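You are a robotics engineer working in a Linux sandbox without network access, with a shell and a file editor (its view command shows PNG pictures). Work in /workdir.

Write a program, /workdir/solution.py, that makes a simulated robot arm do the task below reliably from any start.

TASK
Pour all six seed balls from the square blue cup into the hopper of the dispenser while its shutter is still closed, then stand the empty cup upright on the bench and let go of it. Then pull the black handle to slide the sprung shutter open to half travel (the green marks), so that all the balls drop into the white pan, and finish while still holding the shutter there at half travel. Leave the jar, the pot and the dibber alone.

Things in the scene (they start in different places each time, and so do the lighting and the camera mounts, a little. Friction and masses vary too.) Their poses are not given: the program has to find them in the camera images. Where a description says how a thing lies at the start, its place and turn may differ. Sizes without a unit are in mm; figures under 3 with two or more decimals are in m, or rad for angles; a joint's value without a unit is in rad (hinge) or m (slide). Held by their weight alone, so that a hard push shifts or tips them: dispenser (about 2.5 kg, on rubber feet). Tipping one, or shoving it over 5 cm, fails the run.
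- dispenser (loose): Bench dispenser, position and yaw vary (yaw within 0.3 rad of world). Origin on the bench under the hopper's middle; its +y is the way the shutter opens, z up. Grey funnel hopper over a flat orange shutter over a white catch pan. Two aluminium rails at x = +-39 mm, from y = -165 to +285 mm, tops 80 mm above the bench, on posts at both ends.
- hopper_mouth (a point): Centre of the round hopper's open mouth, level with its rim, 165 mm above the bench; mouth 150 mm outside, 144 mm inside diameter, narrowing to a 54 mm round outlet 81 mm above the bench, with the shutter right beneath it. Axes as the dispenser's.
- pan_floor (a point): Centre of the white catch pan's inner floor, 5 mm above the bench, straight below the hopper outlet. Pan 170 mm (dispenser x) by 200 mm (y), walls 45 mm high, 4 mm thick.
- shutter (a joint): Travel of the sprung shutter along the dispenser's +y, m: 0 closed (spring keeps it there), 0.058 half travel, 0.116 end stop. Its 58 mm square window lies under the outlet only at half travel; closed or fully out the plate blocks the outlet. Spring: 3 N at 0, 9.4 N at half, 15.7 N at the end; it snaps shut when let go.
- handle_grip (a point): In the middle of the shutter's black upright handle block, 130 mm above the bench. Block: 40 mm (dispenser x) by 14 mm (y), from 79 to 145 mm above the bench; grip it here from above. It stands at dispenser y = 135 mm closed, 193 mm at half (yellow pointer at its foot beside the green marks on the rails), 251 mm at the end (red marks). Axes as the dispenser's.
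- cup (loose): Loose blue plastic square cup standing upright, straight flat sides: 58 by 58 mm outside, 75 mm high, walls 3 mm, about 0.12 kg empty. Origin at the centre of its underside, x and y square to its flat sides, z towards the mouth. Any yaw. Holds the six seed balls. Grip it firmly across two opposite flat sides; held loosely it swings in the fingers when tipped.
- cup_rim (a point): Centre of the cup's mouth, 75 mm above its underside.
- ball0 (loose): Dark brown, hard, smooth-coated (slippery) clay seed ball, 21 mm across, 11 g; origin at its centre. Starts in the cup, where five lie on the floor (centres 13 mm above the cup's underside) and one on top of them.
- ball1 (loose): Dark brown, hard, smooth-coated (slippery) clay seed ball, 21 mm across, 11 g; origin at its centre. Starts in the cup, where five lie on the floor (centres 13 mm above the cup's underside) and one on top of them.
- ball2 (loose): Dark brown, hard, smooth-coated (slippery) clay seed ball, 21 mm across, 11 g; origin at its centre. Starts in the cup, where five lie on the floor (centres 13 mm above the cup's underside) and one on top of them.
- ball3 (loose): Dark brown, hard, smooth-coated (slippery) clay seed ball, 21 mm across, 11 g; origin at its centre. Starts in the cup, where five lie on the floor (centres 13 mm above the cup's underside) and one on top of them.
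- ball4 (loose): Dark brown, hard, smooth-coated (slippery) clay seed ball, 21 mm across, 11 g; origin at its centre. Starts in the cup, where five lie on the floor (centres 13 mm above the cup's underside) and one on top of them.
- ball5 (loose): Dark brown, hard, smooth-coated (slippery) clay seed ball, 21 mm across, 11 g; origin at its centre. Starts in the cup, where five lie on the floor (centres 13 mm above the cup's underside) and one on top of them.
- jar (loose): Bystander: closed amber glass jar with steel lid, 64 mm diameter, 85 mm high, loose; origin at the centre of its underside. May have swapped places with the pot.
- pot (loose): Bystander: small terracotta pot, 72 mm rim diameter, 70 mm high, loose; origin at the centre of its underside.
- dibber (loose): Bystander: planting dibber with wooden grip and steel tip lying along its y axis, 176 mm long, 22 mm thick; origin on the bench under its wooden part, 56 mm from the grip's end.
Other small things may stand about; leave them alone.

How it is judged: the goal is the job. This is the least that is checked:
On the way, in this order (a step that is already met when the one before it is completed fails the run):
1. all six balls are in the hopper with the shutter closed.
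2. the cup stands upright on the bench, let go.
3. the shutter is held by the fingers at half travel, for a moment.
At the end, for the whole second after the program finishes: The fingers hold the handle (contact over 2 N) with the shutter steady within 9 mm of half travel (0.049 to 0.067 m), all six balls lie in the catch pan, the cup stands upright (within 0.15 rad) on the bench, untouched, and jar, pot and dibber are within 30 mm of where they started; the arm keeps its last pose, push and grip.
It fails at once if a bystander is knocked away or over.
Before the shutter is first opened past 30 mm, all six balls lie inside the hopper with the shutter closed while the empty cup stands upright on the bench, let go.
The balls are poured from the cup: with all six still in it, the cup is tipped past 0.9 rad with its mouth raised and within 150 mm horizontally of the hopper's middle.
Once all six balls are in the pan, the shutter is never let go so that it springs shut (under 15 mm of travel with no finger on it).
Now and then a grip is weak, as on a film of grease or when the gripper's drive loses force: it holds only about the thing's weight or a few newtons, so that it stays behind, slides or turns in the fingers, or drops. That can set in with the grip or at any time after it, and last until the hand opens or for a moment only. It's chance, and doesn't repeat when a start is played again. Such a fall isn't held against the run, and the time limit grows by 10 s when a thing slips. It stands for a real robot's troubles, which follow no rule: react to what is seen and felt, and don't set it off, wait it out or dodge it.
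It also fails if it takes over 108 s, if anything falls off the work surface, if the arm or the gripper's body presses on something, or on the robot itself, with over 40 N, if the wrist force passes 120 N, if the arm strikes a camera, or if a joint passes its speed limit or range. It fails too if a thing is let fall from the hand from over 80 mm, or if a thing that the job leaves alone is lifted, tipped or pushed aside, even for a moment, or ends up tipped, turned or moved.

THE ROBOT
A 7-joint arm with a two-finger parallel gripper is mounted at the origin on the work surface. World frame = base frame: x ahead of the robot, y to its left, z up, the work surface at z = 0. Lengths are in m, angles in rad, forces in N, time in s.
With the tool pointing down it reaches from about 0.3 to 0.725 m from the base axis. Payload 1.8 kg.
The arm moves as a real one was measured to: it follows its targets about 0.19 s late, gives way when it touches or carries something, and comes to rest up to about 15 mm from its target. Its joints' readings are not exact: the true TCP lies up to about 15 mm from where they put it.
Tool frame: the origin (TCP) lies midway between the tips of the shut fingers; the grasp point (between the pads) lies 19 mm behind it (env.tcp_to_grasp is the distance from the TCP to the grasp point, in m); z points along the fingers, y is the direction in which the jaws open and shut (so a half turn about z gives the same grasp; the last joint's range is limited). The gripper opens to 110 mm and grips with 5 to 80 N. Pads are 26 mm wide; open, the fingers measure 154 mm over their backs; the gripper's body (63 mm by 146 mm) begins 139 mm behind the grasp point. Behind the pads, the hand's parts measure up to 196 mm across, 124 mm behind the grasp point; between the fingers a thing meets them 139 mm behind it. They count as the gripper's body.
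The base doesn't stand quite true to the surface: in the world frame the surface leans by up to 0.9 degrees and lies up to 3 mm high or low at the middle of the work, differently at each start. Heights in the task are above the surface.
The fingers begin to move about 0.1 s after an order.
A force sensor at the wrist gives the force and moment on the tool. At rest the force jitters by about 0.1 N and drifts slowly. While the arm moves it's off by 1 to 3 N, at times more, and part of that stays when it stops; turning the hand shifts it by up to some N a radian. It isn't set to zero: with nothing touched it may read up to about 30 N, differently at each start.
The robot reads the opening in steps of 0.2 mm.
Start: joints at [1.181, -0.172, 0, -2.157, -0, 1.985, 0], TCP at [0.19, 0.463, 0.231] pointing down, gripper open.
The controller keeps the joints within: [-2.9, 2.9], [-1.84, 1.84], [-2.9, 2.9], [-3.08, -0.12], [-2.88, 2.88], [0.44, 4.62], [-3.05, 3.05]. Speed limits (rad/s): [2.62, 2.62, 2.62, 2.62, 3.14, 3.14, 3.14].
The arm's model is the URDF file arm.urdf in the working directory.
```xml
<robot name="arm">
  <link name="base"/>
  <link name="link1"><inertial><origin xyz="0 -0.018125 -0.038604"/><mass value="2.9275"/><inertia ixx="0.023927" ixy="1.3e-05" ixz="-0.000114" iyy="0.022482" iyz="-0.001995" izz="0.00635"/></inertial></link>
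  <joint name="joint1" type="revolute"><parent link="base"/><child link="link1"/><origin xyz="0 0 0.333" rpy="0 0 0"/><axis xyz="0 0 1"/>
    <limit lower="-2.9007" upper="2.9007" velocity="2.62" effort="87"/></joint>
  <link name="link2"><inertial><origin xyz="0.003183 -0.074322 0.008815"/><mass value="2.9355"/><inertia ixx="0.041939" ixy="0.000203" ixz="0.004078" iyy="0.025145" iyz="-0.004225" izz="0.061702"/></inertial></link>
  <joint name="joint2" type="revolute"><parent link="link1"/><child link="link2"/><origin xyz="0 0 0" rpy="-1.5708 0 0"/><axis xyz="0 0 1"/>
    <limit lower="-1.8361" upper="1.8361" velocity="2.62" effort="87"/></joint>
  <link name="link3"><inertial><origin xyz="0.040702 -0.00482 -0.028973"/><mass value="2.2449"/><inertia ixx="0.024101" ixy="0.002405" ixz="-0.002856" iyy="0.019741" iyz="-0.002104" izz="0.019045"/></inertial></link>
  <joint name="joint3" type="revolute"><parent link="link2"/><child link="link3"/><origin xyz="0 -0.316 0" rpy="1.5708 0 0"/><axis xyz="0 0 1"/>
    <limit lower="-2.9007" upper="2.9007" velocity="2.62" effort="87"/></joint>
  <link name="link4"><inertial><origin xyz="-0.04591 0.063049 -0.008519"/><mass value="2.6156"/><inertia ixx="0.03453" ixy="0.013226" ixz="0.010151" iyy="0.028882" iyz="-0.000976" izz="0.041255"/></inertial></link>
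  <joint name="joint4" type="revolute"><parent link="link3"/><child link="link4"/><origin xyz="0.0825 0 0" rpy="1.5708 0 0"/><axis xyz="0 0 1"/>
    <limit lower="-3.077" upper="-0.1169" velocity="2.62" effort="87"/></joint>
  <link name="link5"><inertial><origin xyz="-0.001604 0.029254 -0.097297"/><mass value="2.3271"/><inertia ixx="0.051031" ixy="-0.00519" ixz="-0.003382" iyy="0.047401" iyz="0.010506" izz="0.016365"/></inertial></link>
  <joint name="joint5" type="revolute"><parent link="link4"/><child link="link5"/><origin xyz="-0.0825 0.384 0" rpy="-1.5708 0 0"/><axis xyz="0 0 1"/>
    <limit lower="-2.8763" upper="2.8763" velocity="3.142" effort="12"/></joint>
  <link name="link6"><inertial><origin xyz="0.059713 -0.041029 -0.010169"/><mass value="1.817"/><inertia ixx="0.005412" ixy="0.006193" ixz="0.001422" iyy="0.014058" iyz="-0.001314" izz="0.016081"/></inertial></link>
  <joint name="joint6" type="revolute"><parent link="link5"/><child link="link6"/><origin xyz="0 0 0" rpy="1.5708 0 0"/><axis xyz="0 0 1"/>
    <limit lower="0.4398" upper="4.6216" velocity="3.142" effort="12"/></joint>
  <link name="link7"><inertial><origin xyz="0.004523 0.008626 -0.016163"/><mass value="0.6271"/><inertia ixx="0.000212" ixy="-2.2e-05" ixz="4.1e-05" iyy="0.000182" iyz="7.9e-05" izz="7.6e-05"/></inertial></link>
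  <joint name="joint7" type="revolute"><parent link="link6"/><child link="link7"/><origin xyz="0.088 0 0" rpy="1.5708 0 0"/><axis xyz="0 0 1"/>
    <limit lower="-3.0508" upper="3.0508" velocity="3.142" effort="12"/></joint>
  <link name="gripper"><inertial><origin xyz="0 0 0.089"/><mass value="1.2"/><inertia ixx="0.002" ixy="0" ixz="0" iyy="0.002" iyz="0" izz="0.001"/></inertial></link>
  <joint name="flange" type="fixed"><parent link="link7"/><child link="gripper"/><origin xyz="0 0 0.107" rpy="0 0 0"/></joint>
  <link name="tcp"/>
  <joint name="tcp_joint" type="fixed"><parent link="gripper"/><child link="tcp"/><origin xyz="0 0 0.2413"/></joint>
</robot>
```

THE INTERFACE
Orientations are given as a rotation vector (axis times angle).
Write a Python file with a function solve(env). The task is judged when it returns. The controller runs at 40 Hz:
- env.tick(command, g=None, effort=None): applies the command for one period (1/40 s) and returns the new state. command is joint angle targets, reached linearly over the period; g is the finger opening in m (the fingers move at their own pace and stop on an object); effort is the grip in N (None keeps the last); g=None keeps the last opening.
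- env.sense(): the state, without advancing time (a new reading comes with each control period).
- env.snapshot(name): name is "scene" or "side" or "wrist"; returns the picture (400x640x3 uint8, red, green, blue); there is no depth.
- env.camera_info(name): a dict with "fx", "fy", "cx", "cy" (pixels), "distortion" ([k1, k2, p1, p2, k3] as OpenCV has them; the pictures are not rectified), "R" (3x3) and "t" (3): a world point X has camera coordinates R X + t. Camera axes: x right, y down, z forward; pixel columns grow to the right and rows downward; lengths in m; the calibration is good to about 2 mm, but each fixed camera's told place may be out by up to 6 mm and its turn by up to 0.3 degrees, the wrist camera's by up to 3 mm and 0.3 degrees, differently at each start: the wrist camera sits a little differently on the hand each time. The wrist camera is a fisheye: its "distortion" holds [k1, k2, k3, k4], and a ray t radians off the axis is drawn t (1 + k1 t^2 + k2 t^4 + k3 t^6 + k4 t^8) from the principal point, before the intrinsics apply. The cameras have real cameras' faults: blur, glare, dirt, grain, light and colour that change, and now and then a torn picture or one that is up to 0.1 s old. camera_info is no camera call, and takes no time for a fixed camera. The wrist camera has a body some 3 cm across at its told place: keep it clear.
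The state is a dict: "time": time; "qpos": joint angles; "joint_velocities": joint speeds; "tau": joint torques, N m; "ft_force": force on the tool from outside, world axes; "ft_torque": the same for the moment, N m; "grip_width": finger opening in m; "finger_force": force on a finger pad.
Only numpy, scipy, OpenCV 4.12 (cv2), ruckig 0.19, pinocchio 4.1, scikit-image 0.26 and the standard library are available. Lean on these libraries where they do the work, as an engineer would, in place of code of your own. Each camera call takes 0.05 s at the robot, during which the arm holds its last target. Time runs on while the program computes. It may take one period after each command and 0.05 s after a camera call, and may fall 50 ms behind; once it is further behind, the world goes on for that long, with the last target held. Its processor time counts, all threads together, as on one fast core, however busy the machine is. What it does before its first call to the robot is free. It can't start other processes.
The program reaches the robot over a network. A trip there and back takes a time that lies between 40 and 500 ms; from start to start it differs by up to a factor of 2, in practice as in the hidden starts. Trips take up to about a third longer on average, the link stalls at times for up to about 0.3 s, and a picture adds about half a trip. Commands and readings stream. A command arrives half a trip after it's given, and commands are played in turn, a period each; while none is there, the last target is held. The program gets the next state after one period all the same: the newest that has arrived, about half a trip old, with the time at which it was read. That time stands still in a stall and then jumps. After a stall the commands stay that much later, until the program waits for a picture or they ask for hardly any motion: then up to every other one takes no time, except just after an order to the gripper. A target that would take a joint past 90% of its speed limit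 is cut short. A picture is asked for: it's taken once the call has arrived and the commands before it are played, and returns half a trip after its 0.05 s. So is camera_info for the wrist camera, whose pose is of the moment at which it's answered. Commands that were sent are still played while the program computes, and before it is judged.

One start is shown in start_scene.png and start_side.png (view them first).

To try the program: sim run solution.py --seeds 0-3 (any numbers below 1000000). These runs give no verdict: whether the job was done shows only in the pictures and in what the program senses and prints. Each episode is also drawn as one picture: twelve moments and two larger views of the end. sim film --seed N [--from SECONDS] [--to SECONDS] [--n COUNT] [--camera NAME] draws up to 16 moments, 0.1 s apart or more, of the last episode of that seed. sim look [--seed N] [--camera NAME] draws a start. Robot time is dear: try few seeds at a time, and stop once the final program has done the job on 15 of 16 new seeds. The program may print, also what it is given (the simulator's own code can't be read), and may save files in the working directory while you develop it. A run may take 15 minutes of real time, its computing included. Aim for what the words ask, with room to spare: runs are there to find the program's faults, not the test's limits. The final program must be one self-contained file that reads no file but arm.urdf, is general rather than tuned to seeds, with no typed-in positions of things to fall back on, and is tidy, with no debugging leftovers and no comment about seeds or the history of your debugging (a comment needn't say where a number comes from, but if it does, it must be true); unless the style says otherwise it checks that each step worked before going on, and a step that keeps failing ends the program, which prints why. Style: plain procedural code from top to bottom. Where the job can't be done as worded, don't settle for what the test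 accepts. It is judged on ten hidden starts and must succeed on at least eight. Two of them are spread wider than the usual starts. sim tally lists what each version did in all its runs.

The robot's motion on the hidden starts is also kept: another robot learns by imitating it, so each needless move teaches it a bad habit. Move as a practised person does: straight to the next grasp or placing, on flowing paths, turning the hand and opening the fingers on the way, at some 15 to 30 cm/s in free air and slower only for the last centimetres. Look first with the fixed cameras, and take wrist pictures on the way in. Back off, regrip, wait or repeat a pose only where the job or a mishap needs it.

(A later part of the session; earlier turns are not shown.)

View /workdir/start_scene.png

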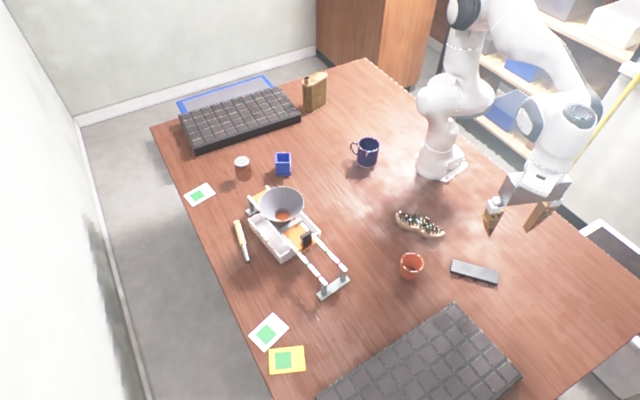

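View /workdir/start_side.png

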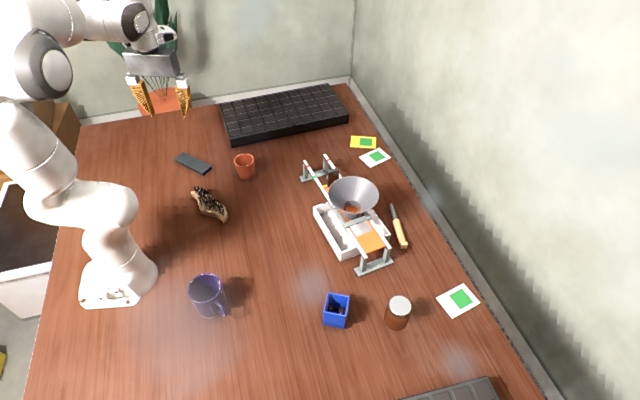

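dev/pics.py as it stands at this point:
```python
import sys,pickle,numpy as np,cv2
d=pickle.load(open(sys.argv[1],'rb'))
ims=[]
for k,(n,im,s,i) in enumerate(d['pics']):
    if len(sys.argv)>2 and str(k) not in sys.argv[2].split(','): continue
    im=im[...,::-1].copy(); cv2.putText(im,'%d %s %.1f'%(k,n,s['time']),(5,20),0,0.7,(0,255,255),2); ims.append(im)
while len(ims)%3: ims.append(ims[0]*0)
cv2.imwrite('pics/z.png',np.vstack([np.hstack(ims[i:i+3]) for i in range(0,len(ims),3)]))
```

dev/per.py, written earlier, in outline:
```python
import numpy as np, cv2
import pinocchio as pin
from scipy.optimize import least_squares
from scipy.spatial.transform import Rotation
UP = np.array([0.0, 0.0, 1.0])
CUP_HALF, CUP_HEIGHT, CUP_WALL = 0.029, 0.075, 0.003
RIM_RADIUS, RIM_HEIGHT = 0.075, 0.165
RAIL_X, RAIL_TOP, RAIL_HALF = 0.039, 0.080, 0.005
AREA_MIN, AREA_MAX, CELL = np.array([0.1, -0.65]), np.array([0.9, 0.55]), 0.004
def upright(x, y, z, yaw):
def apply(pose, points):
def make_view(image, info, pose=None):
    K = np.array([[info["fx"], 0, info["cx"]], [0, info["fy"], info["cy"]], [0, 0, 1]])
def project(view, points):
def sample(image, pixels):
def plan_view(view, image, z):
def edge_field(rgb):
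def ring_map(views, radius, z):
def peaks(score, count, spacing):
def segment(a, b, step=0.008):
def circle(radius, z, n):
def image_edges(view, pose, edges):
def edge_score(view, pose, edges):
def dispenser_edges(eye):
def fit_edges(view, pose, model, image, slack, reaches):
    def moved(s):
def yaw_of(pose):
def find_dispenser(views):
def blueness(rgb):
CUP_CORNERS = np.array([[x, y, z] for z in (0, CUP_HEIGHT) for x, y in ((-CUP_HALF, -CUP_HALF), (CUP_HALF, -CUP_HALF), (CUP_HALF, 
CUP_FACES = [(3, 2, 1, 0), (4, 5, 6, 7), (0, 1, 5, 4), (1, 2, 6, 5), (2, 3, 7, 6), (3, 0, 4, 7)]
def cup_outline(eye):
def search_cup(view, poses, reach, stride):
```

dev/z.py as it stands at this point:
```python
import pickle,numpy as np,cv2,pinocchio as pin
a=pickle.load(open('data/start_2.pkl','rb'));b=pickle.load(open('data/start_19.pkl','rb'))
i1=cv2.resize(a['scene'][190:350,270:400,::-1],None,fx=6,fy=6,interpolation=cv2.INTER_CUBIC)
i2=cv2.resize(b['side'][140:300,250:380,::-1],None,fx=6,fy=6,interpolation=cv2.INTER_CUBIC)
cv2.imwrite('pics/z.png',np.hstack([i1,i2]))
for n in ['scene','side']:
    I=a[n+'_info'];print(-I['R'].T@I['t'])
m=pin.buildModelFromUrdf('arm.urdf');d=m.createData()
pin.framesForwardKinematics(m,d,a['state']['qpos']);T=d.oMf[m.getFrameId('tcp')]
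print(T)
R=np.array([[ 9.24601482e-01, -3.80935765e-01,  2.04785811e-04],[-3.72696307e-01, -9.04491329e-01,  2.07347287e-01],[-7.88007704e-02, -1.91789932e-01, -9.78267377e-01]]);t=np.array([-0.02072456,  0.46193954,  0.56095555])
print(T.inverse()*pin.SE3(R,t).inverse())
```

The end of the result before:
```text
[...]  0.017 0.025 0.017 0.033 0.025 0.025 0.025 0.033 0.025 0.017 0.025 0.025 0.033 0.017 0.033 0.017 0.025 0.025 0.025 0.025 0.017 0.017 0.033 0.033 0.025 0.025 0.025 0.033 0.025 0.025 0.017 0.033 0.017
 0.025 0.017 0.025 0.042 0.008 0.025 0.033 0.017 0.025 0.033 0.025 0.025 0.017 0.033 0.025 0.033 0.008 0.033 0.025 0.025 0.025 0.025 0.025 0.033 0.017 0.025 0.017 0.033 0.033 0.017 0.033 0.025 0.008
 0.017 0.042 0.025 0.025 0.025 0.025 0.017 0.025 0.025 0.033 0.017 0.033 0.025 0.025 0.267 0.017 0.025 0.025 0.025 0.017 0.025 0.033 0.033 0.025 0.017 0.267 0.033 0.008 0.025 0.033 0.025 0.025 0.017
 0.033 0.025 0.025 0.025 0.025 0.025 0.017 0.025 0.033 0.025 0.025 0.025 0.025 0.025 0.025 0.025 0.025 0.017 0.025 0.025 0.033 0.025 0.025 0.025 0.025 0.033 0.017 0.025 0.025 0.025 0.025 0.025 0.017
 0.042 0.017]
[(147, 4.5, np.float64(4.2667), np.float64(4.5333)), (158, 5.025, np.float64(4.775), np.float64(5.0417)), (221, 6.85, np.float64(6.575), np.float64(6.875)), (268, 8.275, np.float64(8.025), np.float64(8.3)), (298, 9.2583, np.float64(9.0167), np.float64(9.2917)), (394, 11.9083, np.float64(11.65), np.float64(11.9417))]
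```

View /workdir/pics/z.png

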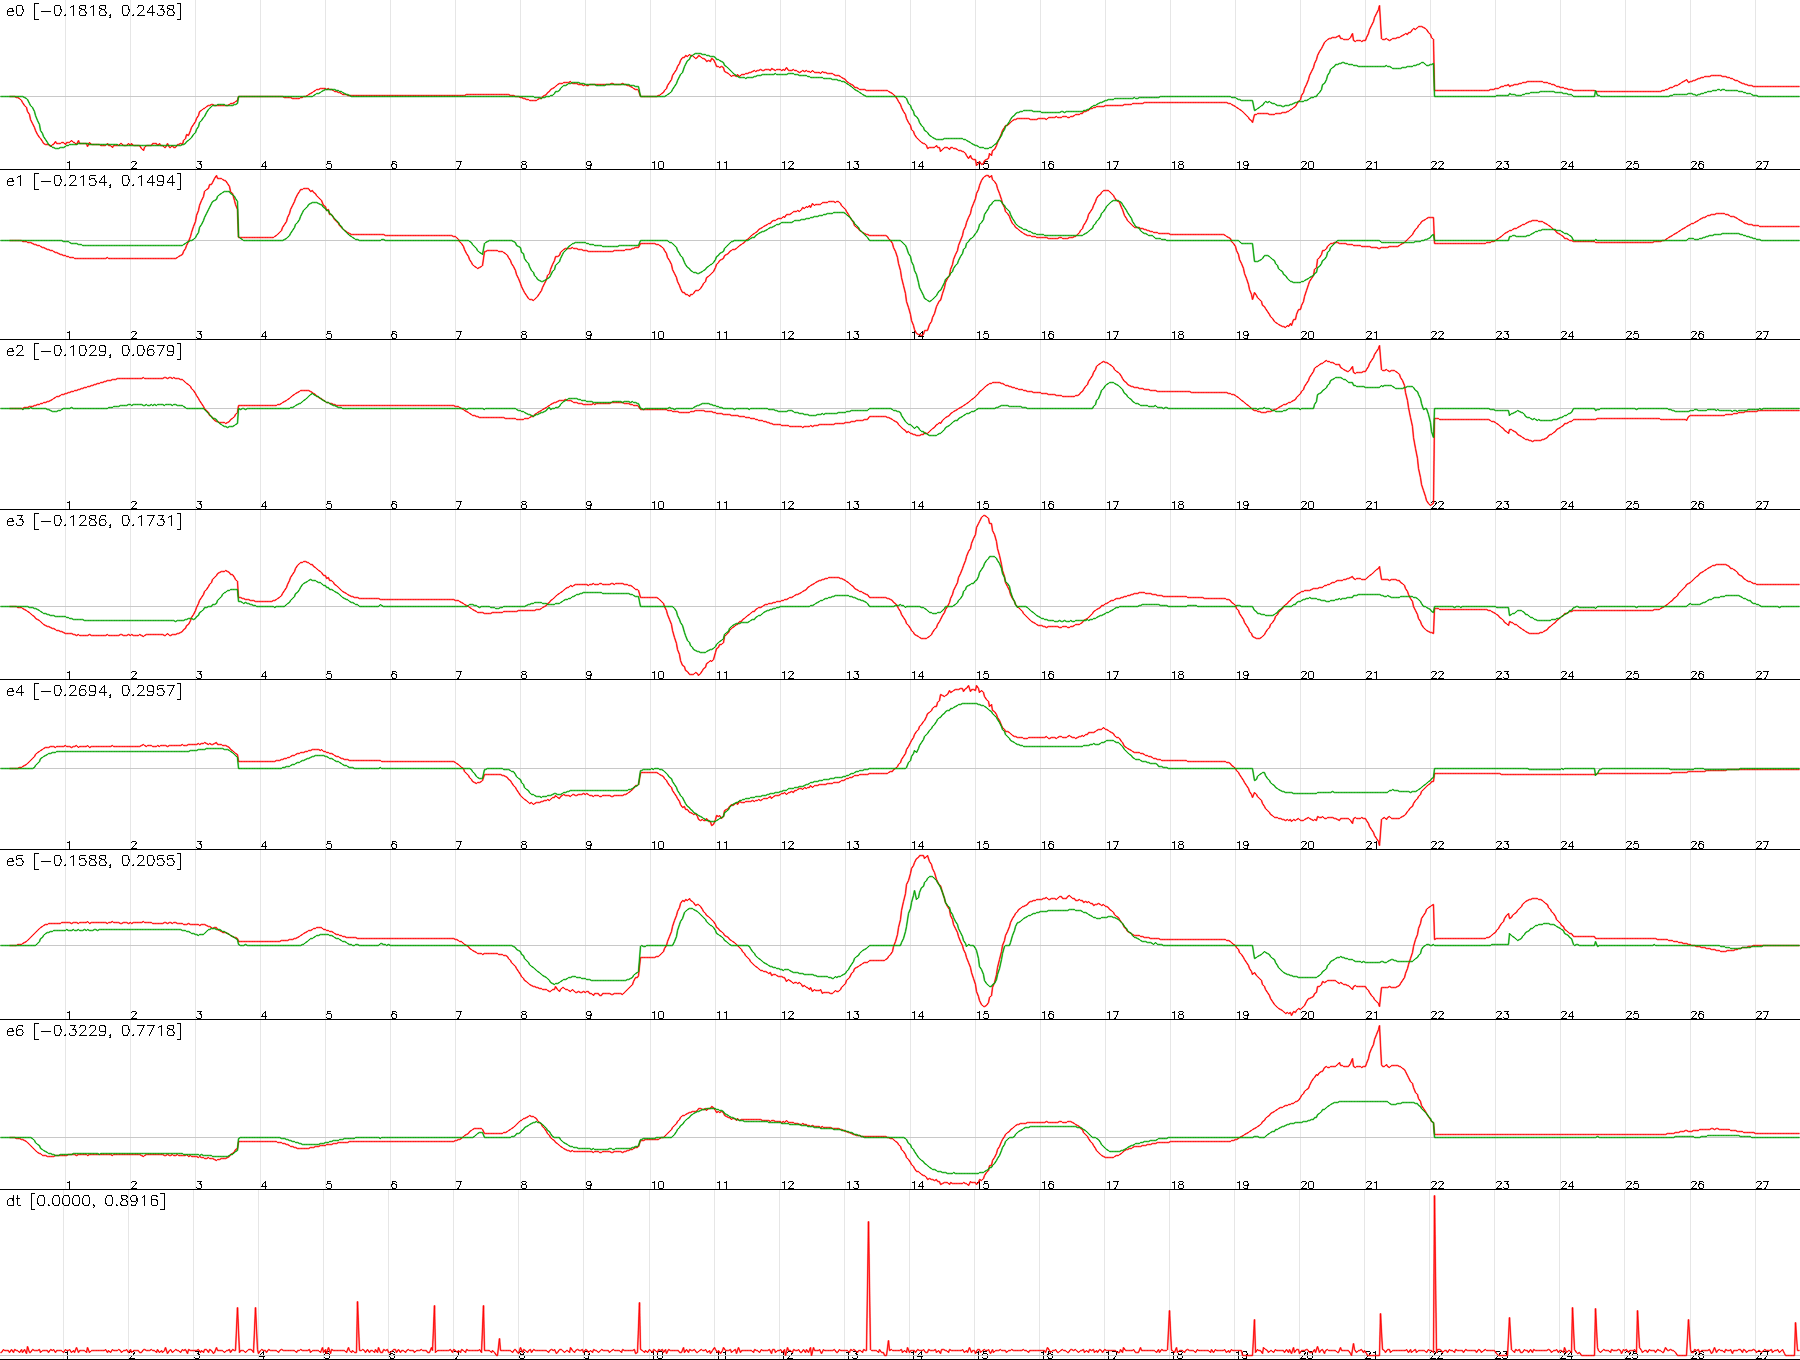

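```bash
cd /workdir; cat > dev/id2.py <<'E'
import sys,pickle; sys.path.insert(0,'dev')
import numpy as np, pinocchio as pin
from scipy.optimize import least_squares
from scipy.signal import savgol_filter
np.set_printoptions(precision=3,suppress=True,linewidth=200)
M=pin.buildModelFromUrdf('arm.urdf');D=M.createData();F=M.getFrameId('gripper');TC=M.getFrameId('tcp')
for fn in sys.argv[1:]:
    d=pickle.load(open(fn,'rb'))
    C=np.array([l[0] for l in d['log']]);T=np.array([l[3]['time'] for l in d['log']]);Q=np.array([l[3]['qpos'] for l in d['log']]);V=np.array([l[3]['joint_velocities'] for l in d['log']])
    FT=np.array([l[3]['ft_force'] for l in d['log']]);W=np.array([l[3]['grip_width'] for l in d['log']])
    cuts=[0]+sorted(set(p[3] for p in d['pics'] if p[3]>0))+[len(T)]
    rows=[]
    for a,b in zip(cuts[:-1],cuts[1:]):
        if b-a<25: continue
        tn=np.arange(b-a)/40; off=T[a:b]-tn; base=np.median(off[:15])
        bad=np.where(np.abs(off-base)>0.035)[0]; e=bad[0] if len(bad) else b-a
        if e<25: continue
        A=savgol_filter(V[a:a+e],7,2,deriv=1,delta=1/40,axis=0)
        for i in range(10,e-3):
            q=Q[a+i];J=pin.computeFrameJacobian(M,D,q,F,pin.LOCAL_WORLD_ALIGNED).copy();Jt=pin.computeFrameJacobian(M,D,q,TC,pin.LOCAL_WORLD_ALIGNED).copy()
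            iner=pin.rnea(M,D,q,V[a+i],A[i])-pin.computeGeneralizedGravity(M,D,q)
            if 0.05<W[a+i]<0.06 or W[a+i]<0.02: continue
            rows.append((a,b,T[a+i]-base,q,V[a+i],A[i],J,iner))
    print(len(rows))
    q=np.array([r[3] for r in rows]);v=np.array([r[4] for r in rows]);acc=np.array([r[5] for r in rows]);J=np.array([r[6] for r in rows]);I=np.array([r[7] for r in rows])
    Jl=np.einsum('nij,nik->njk',J[:,:3],J[:,:3]);Ja=np.einsum('nij,nik->njk',J[:,3:],J[:,3:])
    mask=np.abs(v)>0.02
    best=None
    for delay in np.arange(0.08,0.26,0.01):
        c=np.array([[np.interp(r[2]-delay,np.arange(r[1]-r[0])/40,C[r[0]:r[1],j]) for j in range(7)] for r in rows])
        e=c-q
        def res(p):
            K=np.diag(p[:7])+p[7]*Jl+p[8]*Ja; Dm=np.diag(p[9:16])+p[16]*Jl+p[17]*Ja
            r=np.einsum('njk,nk->nj',K,e)-np.einsum('njk,nk->nj',Dm,v)-I-p[18:25]*np.sign(v)-p[25]*acc
            return np.r_[(r/np.array([3,3,3,3,1,1,.5]))[mask],(p[:9]/p0[:9]-1)*PR]
        p0=np.array([40,30,50,25,35,25,10,400,15,4,6,5,5,3,2,1,37,2,1,1,1,1,.5,.5,.5,0.1]);PR=np.array([1,1,1,1,10,10,10,.01,.1])
        s=least_squares(res,p0,loss='soft_l1',f_scale=0.1,x_scale=np.abs(p0))
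        if best is None or s.cost<best[0]: best=(s.cost,delay,s.x,np.std(s.fun))
    p=best[2];print(best[0],best[1],best[3],'\nK',p[:9],'\nD',p[9:18],'\nf',p[18:])
E
python dev/id2.py data/x1_0.pkl data/x1_1.pkl
```

```text
237
1.2865333815311673 0.17999999999999994 0.05802330946489387 
K [ 35.846  31.59   51.067  13.73   34.929  24.935   9.99  296.906   3.936] 
D [ 5.836  6.117  3.927  6.408  4.344  3.364  1.468 30.398  0.869] 
f [ 0.615  1.175  0.811 -0.006  0.965  0.465  0.29   0.102]
241
2.458724598836244 0.20999999999999996 0.09191507766819378 
K [ 37.779  34.246  31.531  23.031  34.763  24.846   9.976 329.732   9.493] 
D [ 5.197  8.743  3.117  6.895  3.594  2.733  1.422 37.719  1.042] 
f [0.545 0.445 0.513 1.049 1.033 0.586 0.325 0.064]
```

```bash
cd /workdir; cat > dev/id3.py <<'E'
import sys,pickle
import numpy as np, pinocchio as pin
np.set_printoptions(precision=2,suppress=True,linewidth=200)
M=pin.buildModelFromUrdf('arm.urdf');D=M.createData();F=M.getFrameId('gripper');TC=M.getFrameId('tcp')
for kx,kr in[(400,15),(330,6)]:
  print(kx,kr)
  for fn in sys.argv[1:]:
    d=pickle.load(open(fn,'rb'))
    for n,im,s,i in d['pics']:
        if n!='wrist' or np.abs(s['joint_velocities']).max()>0.02: continue
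        q=s['qpos'];e=d['log'][i-1][0]-q
        J=pin.computeFrameJacobian(M,D,q,F,pin.LOCAL_WORLD_ALIGNED).copy();Jt=pin.computeFrameJacobian(M,D,q,TC,pin.LOCAL_WORLD_ALIGNED).copy()
        K=np.diag([40,30,50,25,35,25,10.])+J.T@np.diag([kx]*3+[kr]*3)@J
        print('%.1f'%s['time'],K@e,s['ft_force']-d['first']['ft_force'],K@e+Jt[:3].T@(s['ft_force']-d['first']['ft_force']))
d=pickle.load(open('data/x1_1.pkl','rb'))
print(np.array([(l[3]['time'],l[3]['grip_width']*1000,l[3]['finger_force']) for l in d['log'][225:275]]))
E
python dev/id3.py data/x1_0.pkl data/x1_1.pkl;  python dev/pics.py data/x1_1.pkl 2,5,7,8,12,15,16,17,19
```

View /workdir/pics/z.png

```text
400 15
5.0 [ 0.16 -0.43  0.3   1.29  0.97  0.43 -0.37] [ 0.75 -0.55  0.8 ] [ 0.04 -1.1   0.19  2.17  1.1   0.65 -0.37]
6.8 [ 0.33  0.09  0.38  1.24  0.97  0.6  -0.4 ] [ 0.83 -0.63  1.11] [ 0.15 -0.92  0.24  2.33  1.12  0.8  -0.4 ]
8.3 [ 0.36  0.19  0.4   1.09  0.95  0.54 -0.38] [ 0.62 -0.34  1.16] [ 0.3  -0.74  0.39  1.99  1.07  0.64 -0.38]
15.7 [ 0.9  -0.33 -0.35  1.5  -1.22 -1.24  0.27] [-0.63 -1.46 -3.  ] [ 0.18  0.95 -0.91  0.23 -0.42 -0.87  0.27]
21.0 [-0.65  0.    0.85  1.59  1.02  0.58 -0.39] [ 0.43 -0.42  0.45] [-0.8  -0.46  0.71  2.13  1.09  0.72 -0.39]
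28.3 [ 0.97 -0.45 -0.26  0.19 -0.74  0.75  0.35] [ 1.33 -1.67  0.08] [-0.08 -0.68 -1.33  0.63 -1.17  1.03  0.35]
29.6 [ 0.5  -0.36 -0.57  0.03 -0.59  0.53  0.33] [-0.79 -1.49  3.25] [-0.12 -1.81 -1.2   0.79 -0.83  0.39  0.33]
32.3 [3.91 0.92 2.7  2.61 0.11 0.68 0.41] [-1.06 -8.64  2.64] [-0.32  0.34 -1.68  1.59 -1.56 -0.53  0.41]
5.3 [ 0.02 -0.45  0.13  1.28  0.96  0.47 -0.38] [-1.26 -0.2  -0.39] [-0.45 -0.03 -0.34  0.65  0.82  0.59 -0.38]
7.1 [ 0.4   0.08  0.43  1.24  0.96  0.61 -0.4 ] [-1.12 -0.22 -0.49] [-0.05  0.6  -0.08  0.58  0.86  0.8  -0.4 ]
8.5 [ 0.43  0.19  0.47  1.06  0.94  0.53 -0.38] [-1.76  0.05  0.13] [-0.06  0.55 -0.09  0.28  0.82  0.67 -0.38]
16.5 [ 0.9  -0.31 -0.45  1.66 -1.23 -1.18  0.29] [-0.15  1.82 -1.41] [ 1.85  0.12  0.61  1.83 -1.1  -0.4   0.29]
22.3 [-0.67  0.02  0.83  1.57  1.01  0.57 -0.4 ] [-1.51 -0.12 -0.93] [-1.17  0.94  0.24  0.49  0.86  0.76 -0.4 ]
30.2 [ 1.03 -0.36 -0.2   0.16 -0.75  0.72  0.35] [-0.95 -0.17  0.02] [ 1.23 -0.17  0.01 -0.31 -0.67  0.4   0.35]
31.4 [ 1.4  -0.37  0.36  0.3  -0.29  0.79  0.33] [-3.4  -2.78  3.89] [ 1.18 -1.46  0.13 -0.36 -0.38 -0.42  0.33]
34.2 [4.61 0.76 3.45 2.17 0.64 0.49 0.4 ] [ 0.93 -7.2   2.38] [ 1.19  0.25 -0.08  1.26 -0.7  -0.61  0.4 ]
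330 6
5.0 [ 0.14 -0.18  0.28  0.97  0.94  0.34 -0.3 ] [ 0.75 -0.55  0.8 ] [ 0.03 -0.86  0.17  1.85  1.07  0.56 -0.3 ]
6.8 [ 0.32  0.28  0.37  0.95  0.96  0.48 -0.32] [ 0.83 -0.63  1.11] [ 0.14 -0.73  0.23  2.04  1.11  0.68 -0.32]
8.3 [ 0.34  0.35  0.39  0.83  0.94  0.44 -0.31] [ 0.62 -0.34  1.16] [ 0.28 -0.58  0.38  1.74  1.07  0.53 -0.31]
15.7 [ 0.85 -0.21 -0.33  1.33 -0.95 -0.99  0.16] [-0.63 -1.46 -3.  ] [ 0.14  1.06 -0.89  0.06 -0.15 -0.62  0.16]
21.0 [-0.61  0.23  0.88  1.24  0.98  0.47 -0.33] [ 0.43 -0.42  0.45] [-0.76 -0.23  0.74  1.78  1.05  0.62 -0.33]
28.3 [ 0.97 -0.29 -0.26  0.03 -0.68  0.6   0.29] [ 1.33 -1.67  0.08] [-0.09 -0.52 -1.33  0.47 -1.11  0.88  0.29]
29.6 [ 0.55 -0.24 -0.51 -0.07 -0.55  0.43  0.25] [-0.79 -1.49  3.25] [-0.07 -1.69 -1.14  0.68 -0.79  0.29  0.25]
32.3 [3.45 0.99 2.25 2.27 0.06 0.51 0.36] [-1.06 -8.64  2.64] [-0.78  0.41 -2.14  1.26 -1.61 -0.71  0.36]
5.3 [ 0.03 -0.21  0.14  0.97  0.94  0.37 -0.31] [-1.26 -0.2  -0.39] [-0.44  0.22 -0.33  0.34  0.8   0.49 -0.31]
7.1 [ 0.38  0.26  0.42  0.96  0.98  0.49 -0.32] [-1.12 -0.22 -0.49] [-0.07  0.79 -0.09  0.3   0.88  0.68 -0.32]
8.5 [ 0.4   0.34  0.45  0.82  0.95  0.43 -0.31] [-1.76  0.05  0.13] [-0.09  0.7  -0.11  0.04  0.83  0.57 -0.31]
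16.5 [ 0.87 -0.17 -0.38  1.45 -0.97 -0.94  0.17] [-0.15  1.82 -1.41] [ 1.81  0.26  0.68  1.62 -0.83 -0.16  0.17]
22.3 [-0.63  0.24  0.87  1.24  0.99  0.46 -0.34] [-1.51 -0.12 -0.93] [-1.13  1.15  0.29  0.16  0.84  0.65 -0.34]
30.2 [ 1.01 -0.21 -0.21  0.01 -0.68  0.58  0.29] [-0.95 -0.17  0.02] [ 1.22 -0.02  0.   -0.46 -0.6   0.27  0.29]
31.4 [ 1.32 -0.2   0.28  0.12 -0.29  0.63  0.26] [-3.4  -2.78  3.89] [ 1.09 -1.3   0.05 -0.54 -0.38 -0.57  0.26]
34.2 [4.05 0.81 2.89 1.91 0.52 0.36 0.34] [ 0.93 -7.2   2.38] [ 0.63  0.29 -0.64  1.   -0.82 -0.74  0.34]
[[ 7.12 89.93  0.  ]
 [ 7.14 89.93  0.  ]
 [ 7.17 89.93  0.  ]
 [ 7.18 89.93  0.  ]
 [ 7.22 89.93  0.  ]
 [ 7.23 89.93  0.  ]
 [ 7.27 89.93  0.  ]
 [ 7.29 89.93  0.  ]
 [ 7.32 89.42  0.  ]
 [ 7.34 85.17  0.  ]
 [ 7.37 78.37  0.  ]
 [ 7.39 70.04  0.  ]
 [ 7.42 60.86  0.04]
 [ 7.44 56.44 59.24]
 [ 7.47 56.44 59.29]
 [ 7.48 56.44 59.29]
 [ 7.51 56.44 59.3 ]
 [ 7.54 56.44 59.29]
 [ 7.57 56.44 59.29]
 [ 7.59 56.44 59.29]
 [ 7.6  56.44 59.29]
 [ 7.62 56.44 59.29]
 [ 7.67 56.44 59.29]
 [ 7.69 56.44 59.29]
 [ 7.7  56.44 59.29]
 [ 7.74 56.44 59.29]
 [ 7.77 56.44 59.29]
 [ 7.79 56.44 59.29]
 [ 7.82 56.44 59.29]
 [ 7.84 56.44 59.29]
 [ 7.87 56.44 59.29]
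 [ 7.89 56.44 59.29]
 [ 7.92 56.44 59.29]
 [ 7.94 56.44 59.29]
 [ 7.96 56.44 59.29]
 [ 7.98 56.44 59.29]
 [ 8.01 56.44 59.29]
 [ 8.04 56.44 59.29]
 [ 8.07 56.44 59.29]
 [ 8.09 56.44 59.29]
 [ 8.12 56.44 59.29]
 [ 8.14 56.44 59.29]
 [ 8.17 56.44 59.29]
 [ 8.18 56.44 59.29]
 [ 8.2  56.44 59.29]
 [ 8.24 56.44 59.29]
 [ 8.54 56.44 59.29]
 [ 8.57 56.44 59.29]
 [ 8.59 56.44 59.29]
 [ 8.62 56.44 59.29]]
```

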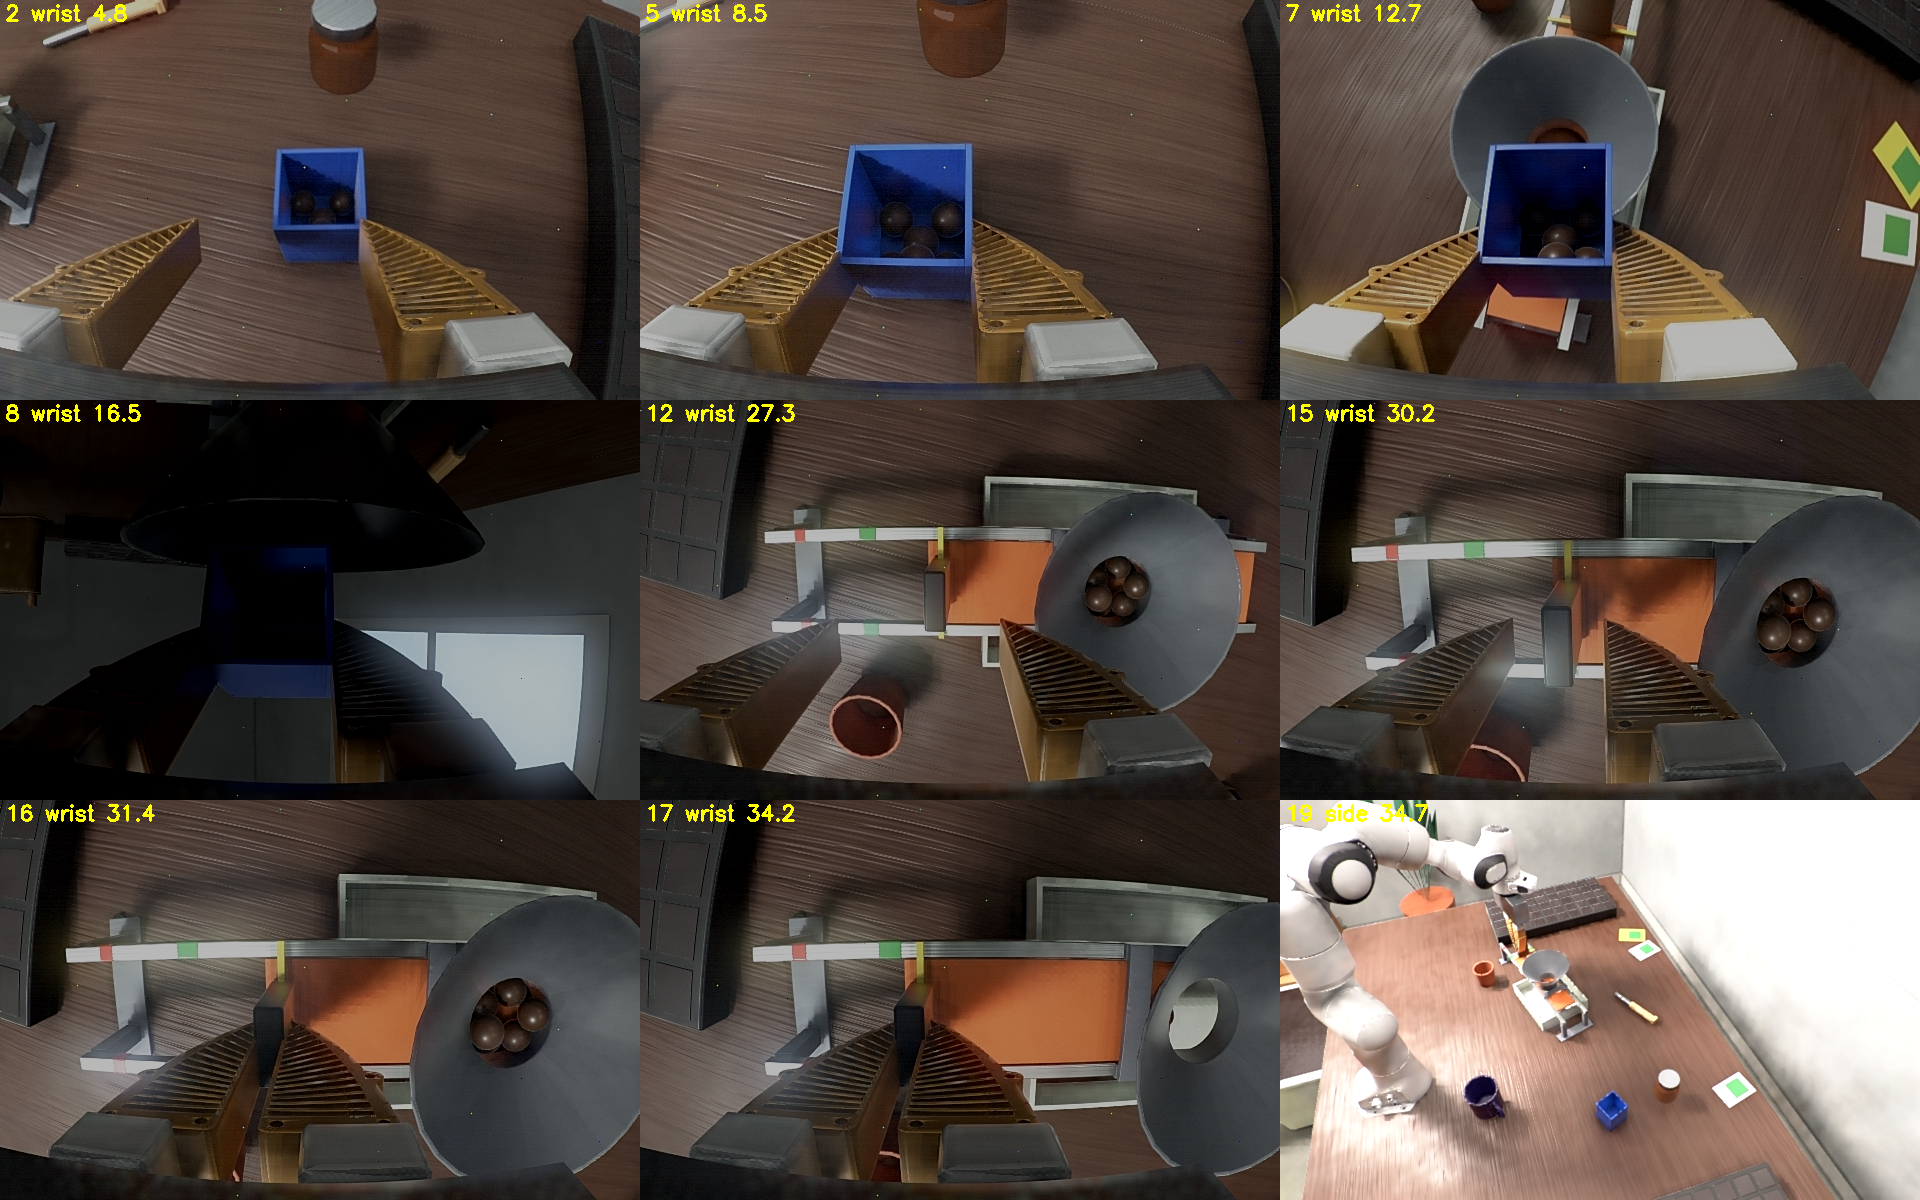

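```bash
cd /workdir; cat > dev/t3.py <<'E'
import sys,pickle,time; sys.path.insert(0,'dev')
exec(open('dev/per.py').read()); exec(open('dev/m1.py').read())
tiles=[]
for s in range(2):
    d=pickle.load(open(f'data/x1_{s}.pkl','rb'));wi=d['info']['wrist']
    views=[make_view(p[1],d['info'][p[0]]) for p in d['pics'][:2]]
    best,fits=find_dispenser(views);disp=pin.SE3.Interpolate(fits[0][0],fits[1][0],0.5)
    mount=tool_pose(d['first']['qpos']).actInv(pin.SE3(np.array(wi['R']),np.array(wi['t'])).inverse())
    for k in (7,12,17):
        n,im,st,i=d['pics'][k]
        v=make_view(im,wi,tool_pose(st['qpos'])*mount)
        p,q=fit_edges(v,disp,dispenser_edges,cv2.sqrt(v['rgb']),[.01,.01,.008,.015,.015,.03],(24,16,10,6,4,3))
        print(s,k,disp.actInv(p).translation*1000,pin.rpy.matrixToRpy(disp.actInv(p).rotation),q)
        t=np.ascontiguousarray(v['rgb'][...,::-1].astype(np.uint8))
        for px in project(v,apply(p,dispenser_edges(p.actInv(v['eye']))[:,:3])): cv2.circle(t,tuple(np.round(px).astype(int)),1,(0,0,255),-1)
        if k==12:
            c=0.0006
            H=v['P']@p.homogeneous@np.array([[0,-c,0.1],[-c,0,0.3],[0,0,0.08],[0,0,1]])
            t2=cv2.warpPerspective(v['rgb'][...,::-1].astype(np.uint8),H,(800,480),flags=cv2.WARP_INVERSE_MAP|1)
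            for y in np.arange(-.15,.3,.05): cv2.line(t2,(int((0.3-y)/c),0),(int((0.3-y)/c),480),(0,255,255))
            for x in (-.044,-.034,.034,.044): cv2.line(t2,(0,int((0.1-x)/c)),(800,int((0.1-x)/c)),(0,255,255))
            tiles.append(t2)
        tiles.append(t)
cv2.imwrite('pics/z.png',np.vstack([np.hstack([tiles[i],tiles[i+4]]) for i in range(4)]))
E
python dev/t3.py
```

View /workdir/pics/z.png

```text
0 7 [  8.3604 -11.5152   4.2454] [0.0089 0.033  0.0264] 0.35346407
0 12 [16.9815  3.218  10.5587] [-0.0287 -0.0073  0.0082] 0.29482657
0 17 [17.3055  8.2654 10.5549] [ 0.0432 -0.0085  0.014 ] 0.42719236
1 7 [-9.5016 -9.73   -0.4496] [-0.013   0.0149  0.0563] 0.35190284
1 12 [ 6.0964 -8.3666  7.1079] [-0.0163  0.0179  0.0089] 0.4363172
1 17 [ 6.8012 -2.6193  8.3406] [-0.0073 -0.0074  0.0106] 0.568902
```

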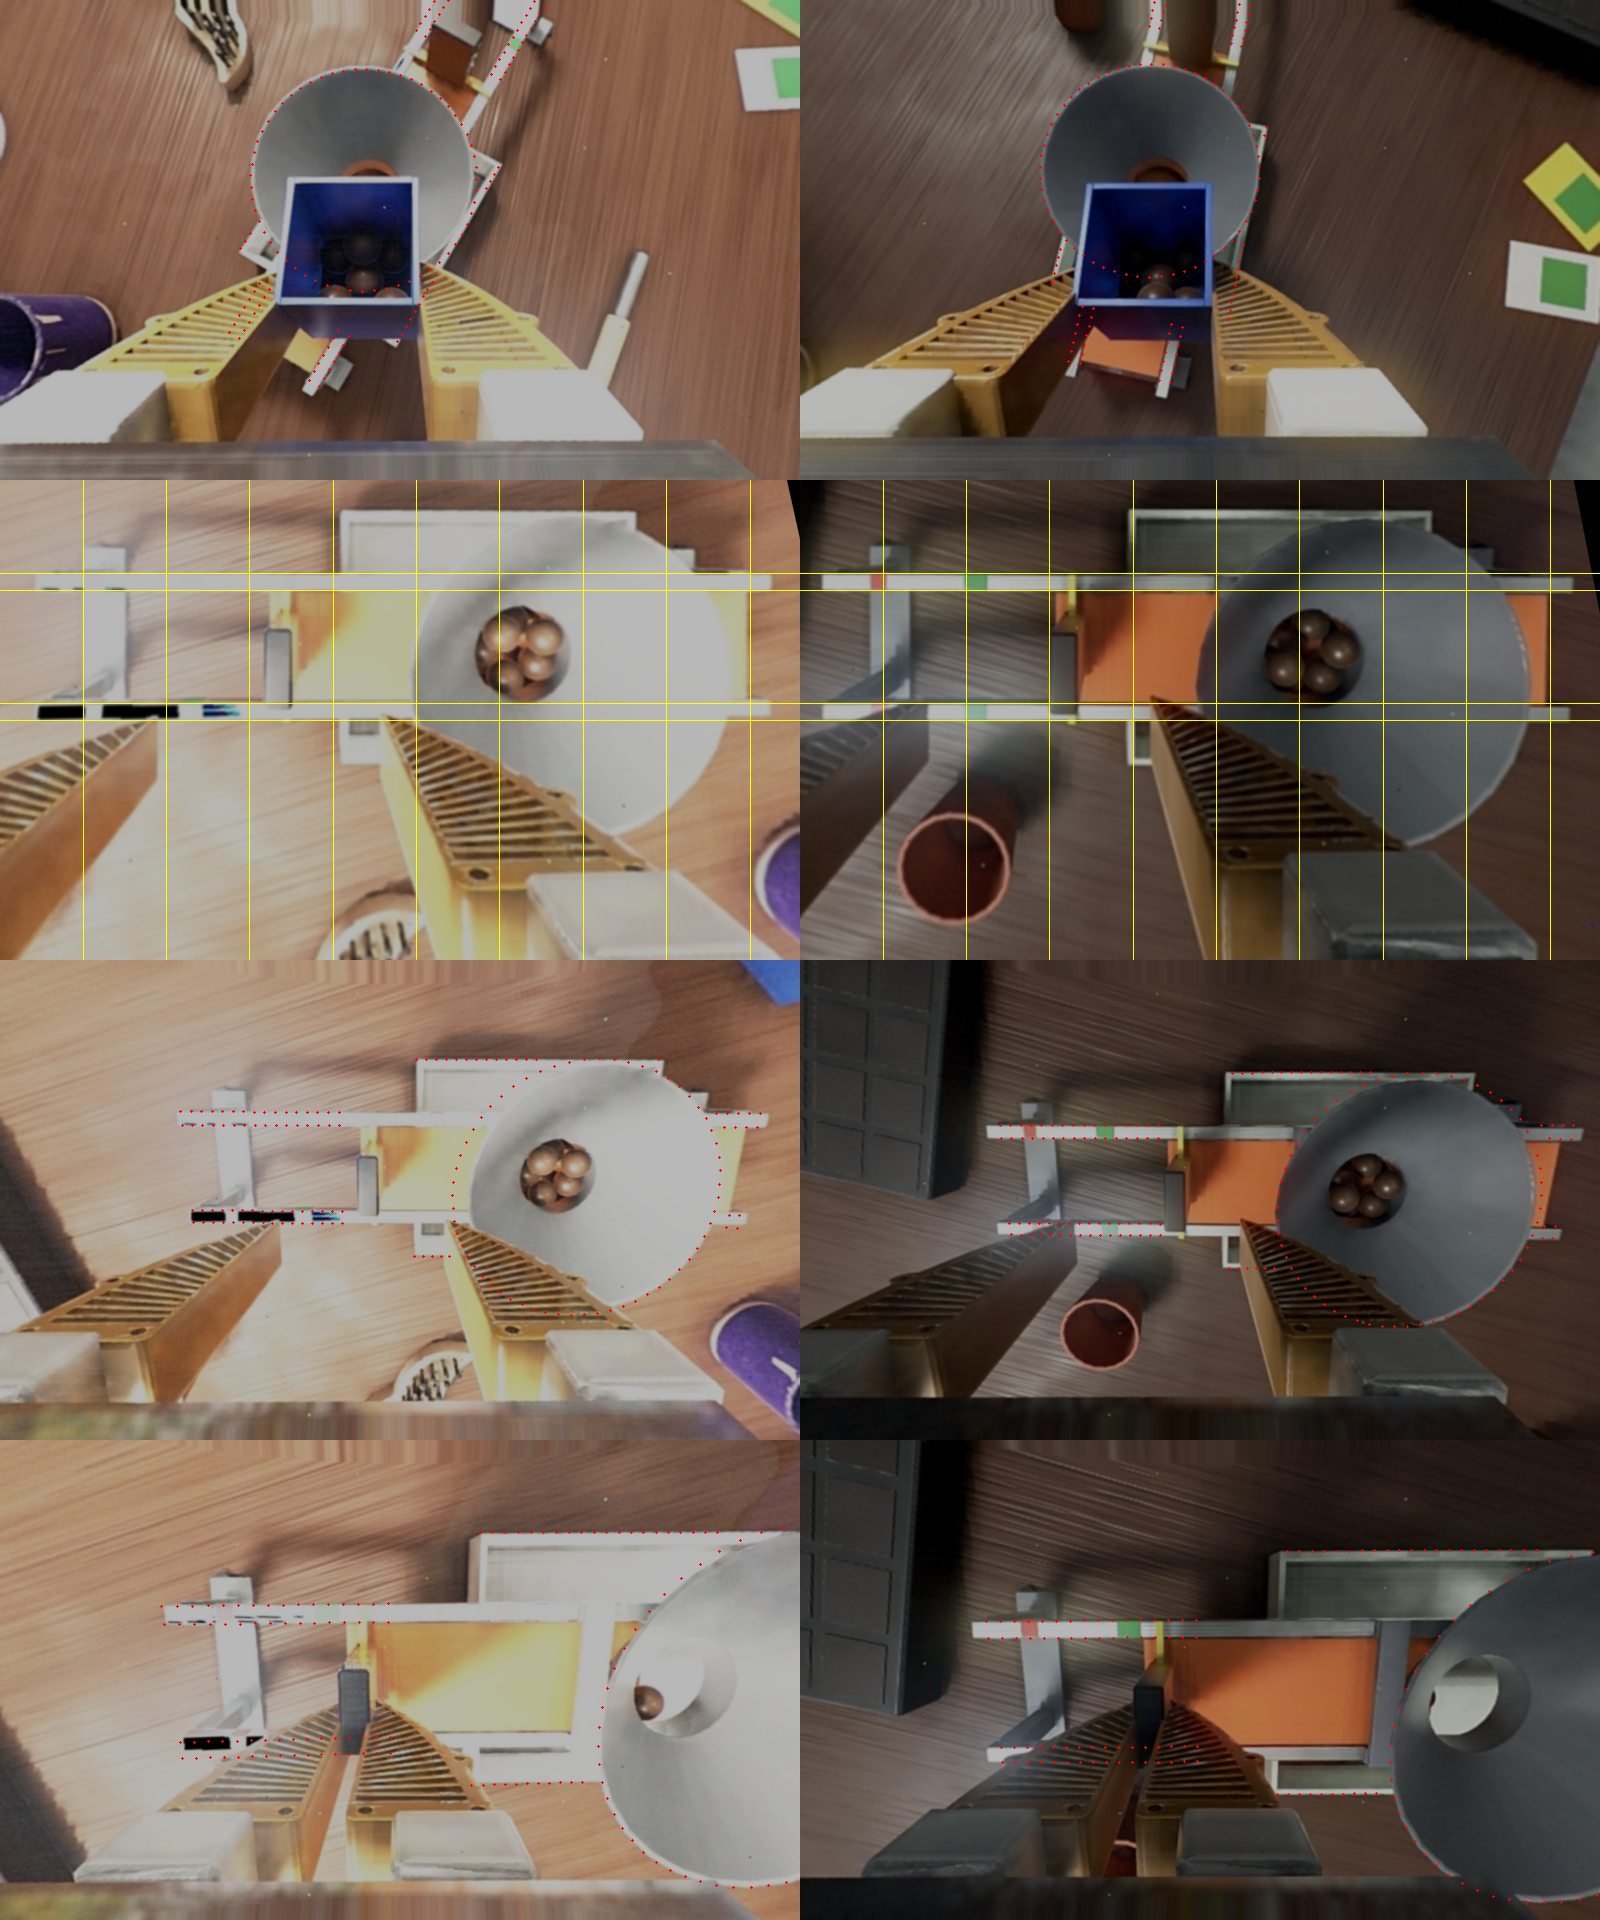

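```bash
cd /workdir; cat > dev/t4.py <<'E'
import sys,pickle; sys.path.insert(0,'dev')
from per import *
d=pickle.load(open('data/start_2.pkl','rb'))
views=[make_view(d[n],d[n+'_info']) for n in('scene','side')]
out=[]
for z in (0,0.1):
  row=[]
  for v in views:
    c=0.0014
    H=v['P']@np.array([[0,-c,0.9],[-c,0,0.55],[0,0,z],[0,0,1]])
    t=cv2.warpPerspective(v['rgb'][...,::-1].astype(np.uint8),H,(960,640),flags=cv2.WARP_INVERSE_MAP|1)
    for y in np.arange(-.7,.55,.1): cv2.line(t,(int((0.55-y)/c),0),(int((0.55-y)/c),640),(0,255,255)); cv2.putText(t,'%.1f'%y,(int((0.55-y)/c),12),0,0.4,(0,0,255))
    for x in np.arange(0.1,.9,.1): cv2.line(t,(0,int((0.9-x)/c)),(960,int((0.9-x)/c)),(0,255,255)); cv2.putText(t,'%.1f'%x,(0,int((0.9-x)/c)),0,0.4,(0,0,255))
    row.append(t)
  out.append(np.hstack(row))
cv2.imwrite('pics/z.png',np.vstack(out))
E
python dev/t4.py
```

View /workdir/pics/z.png

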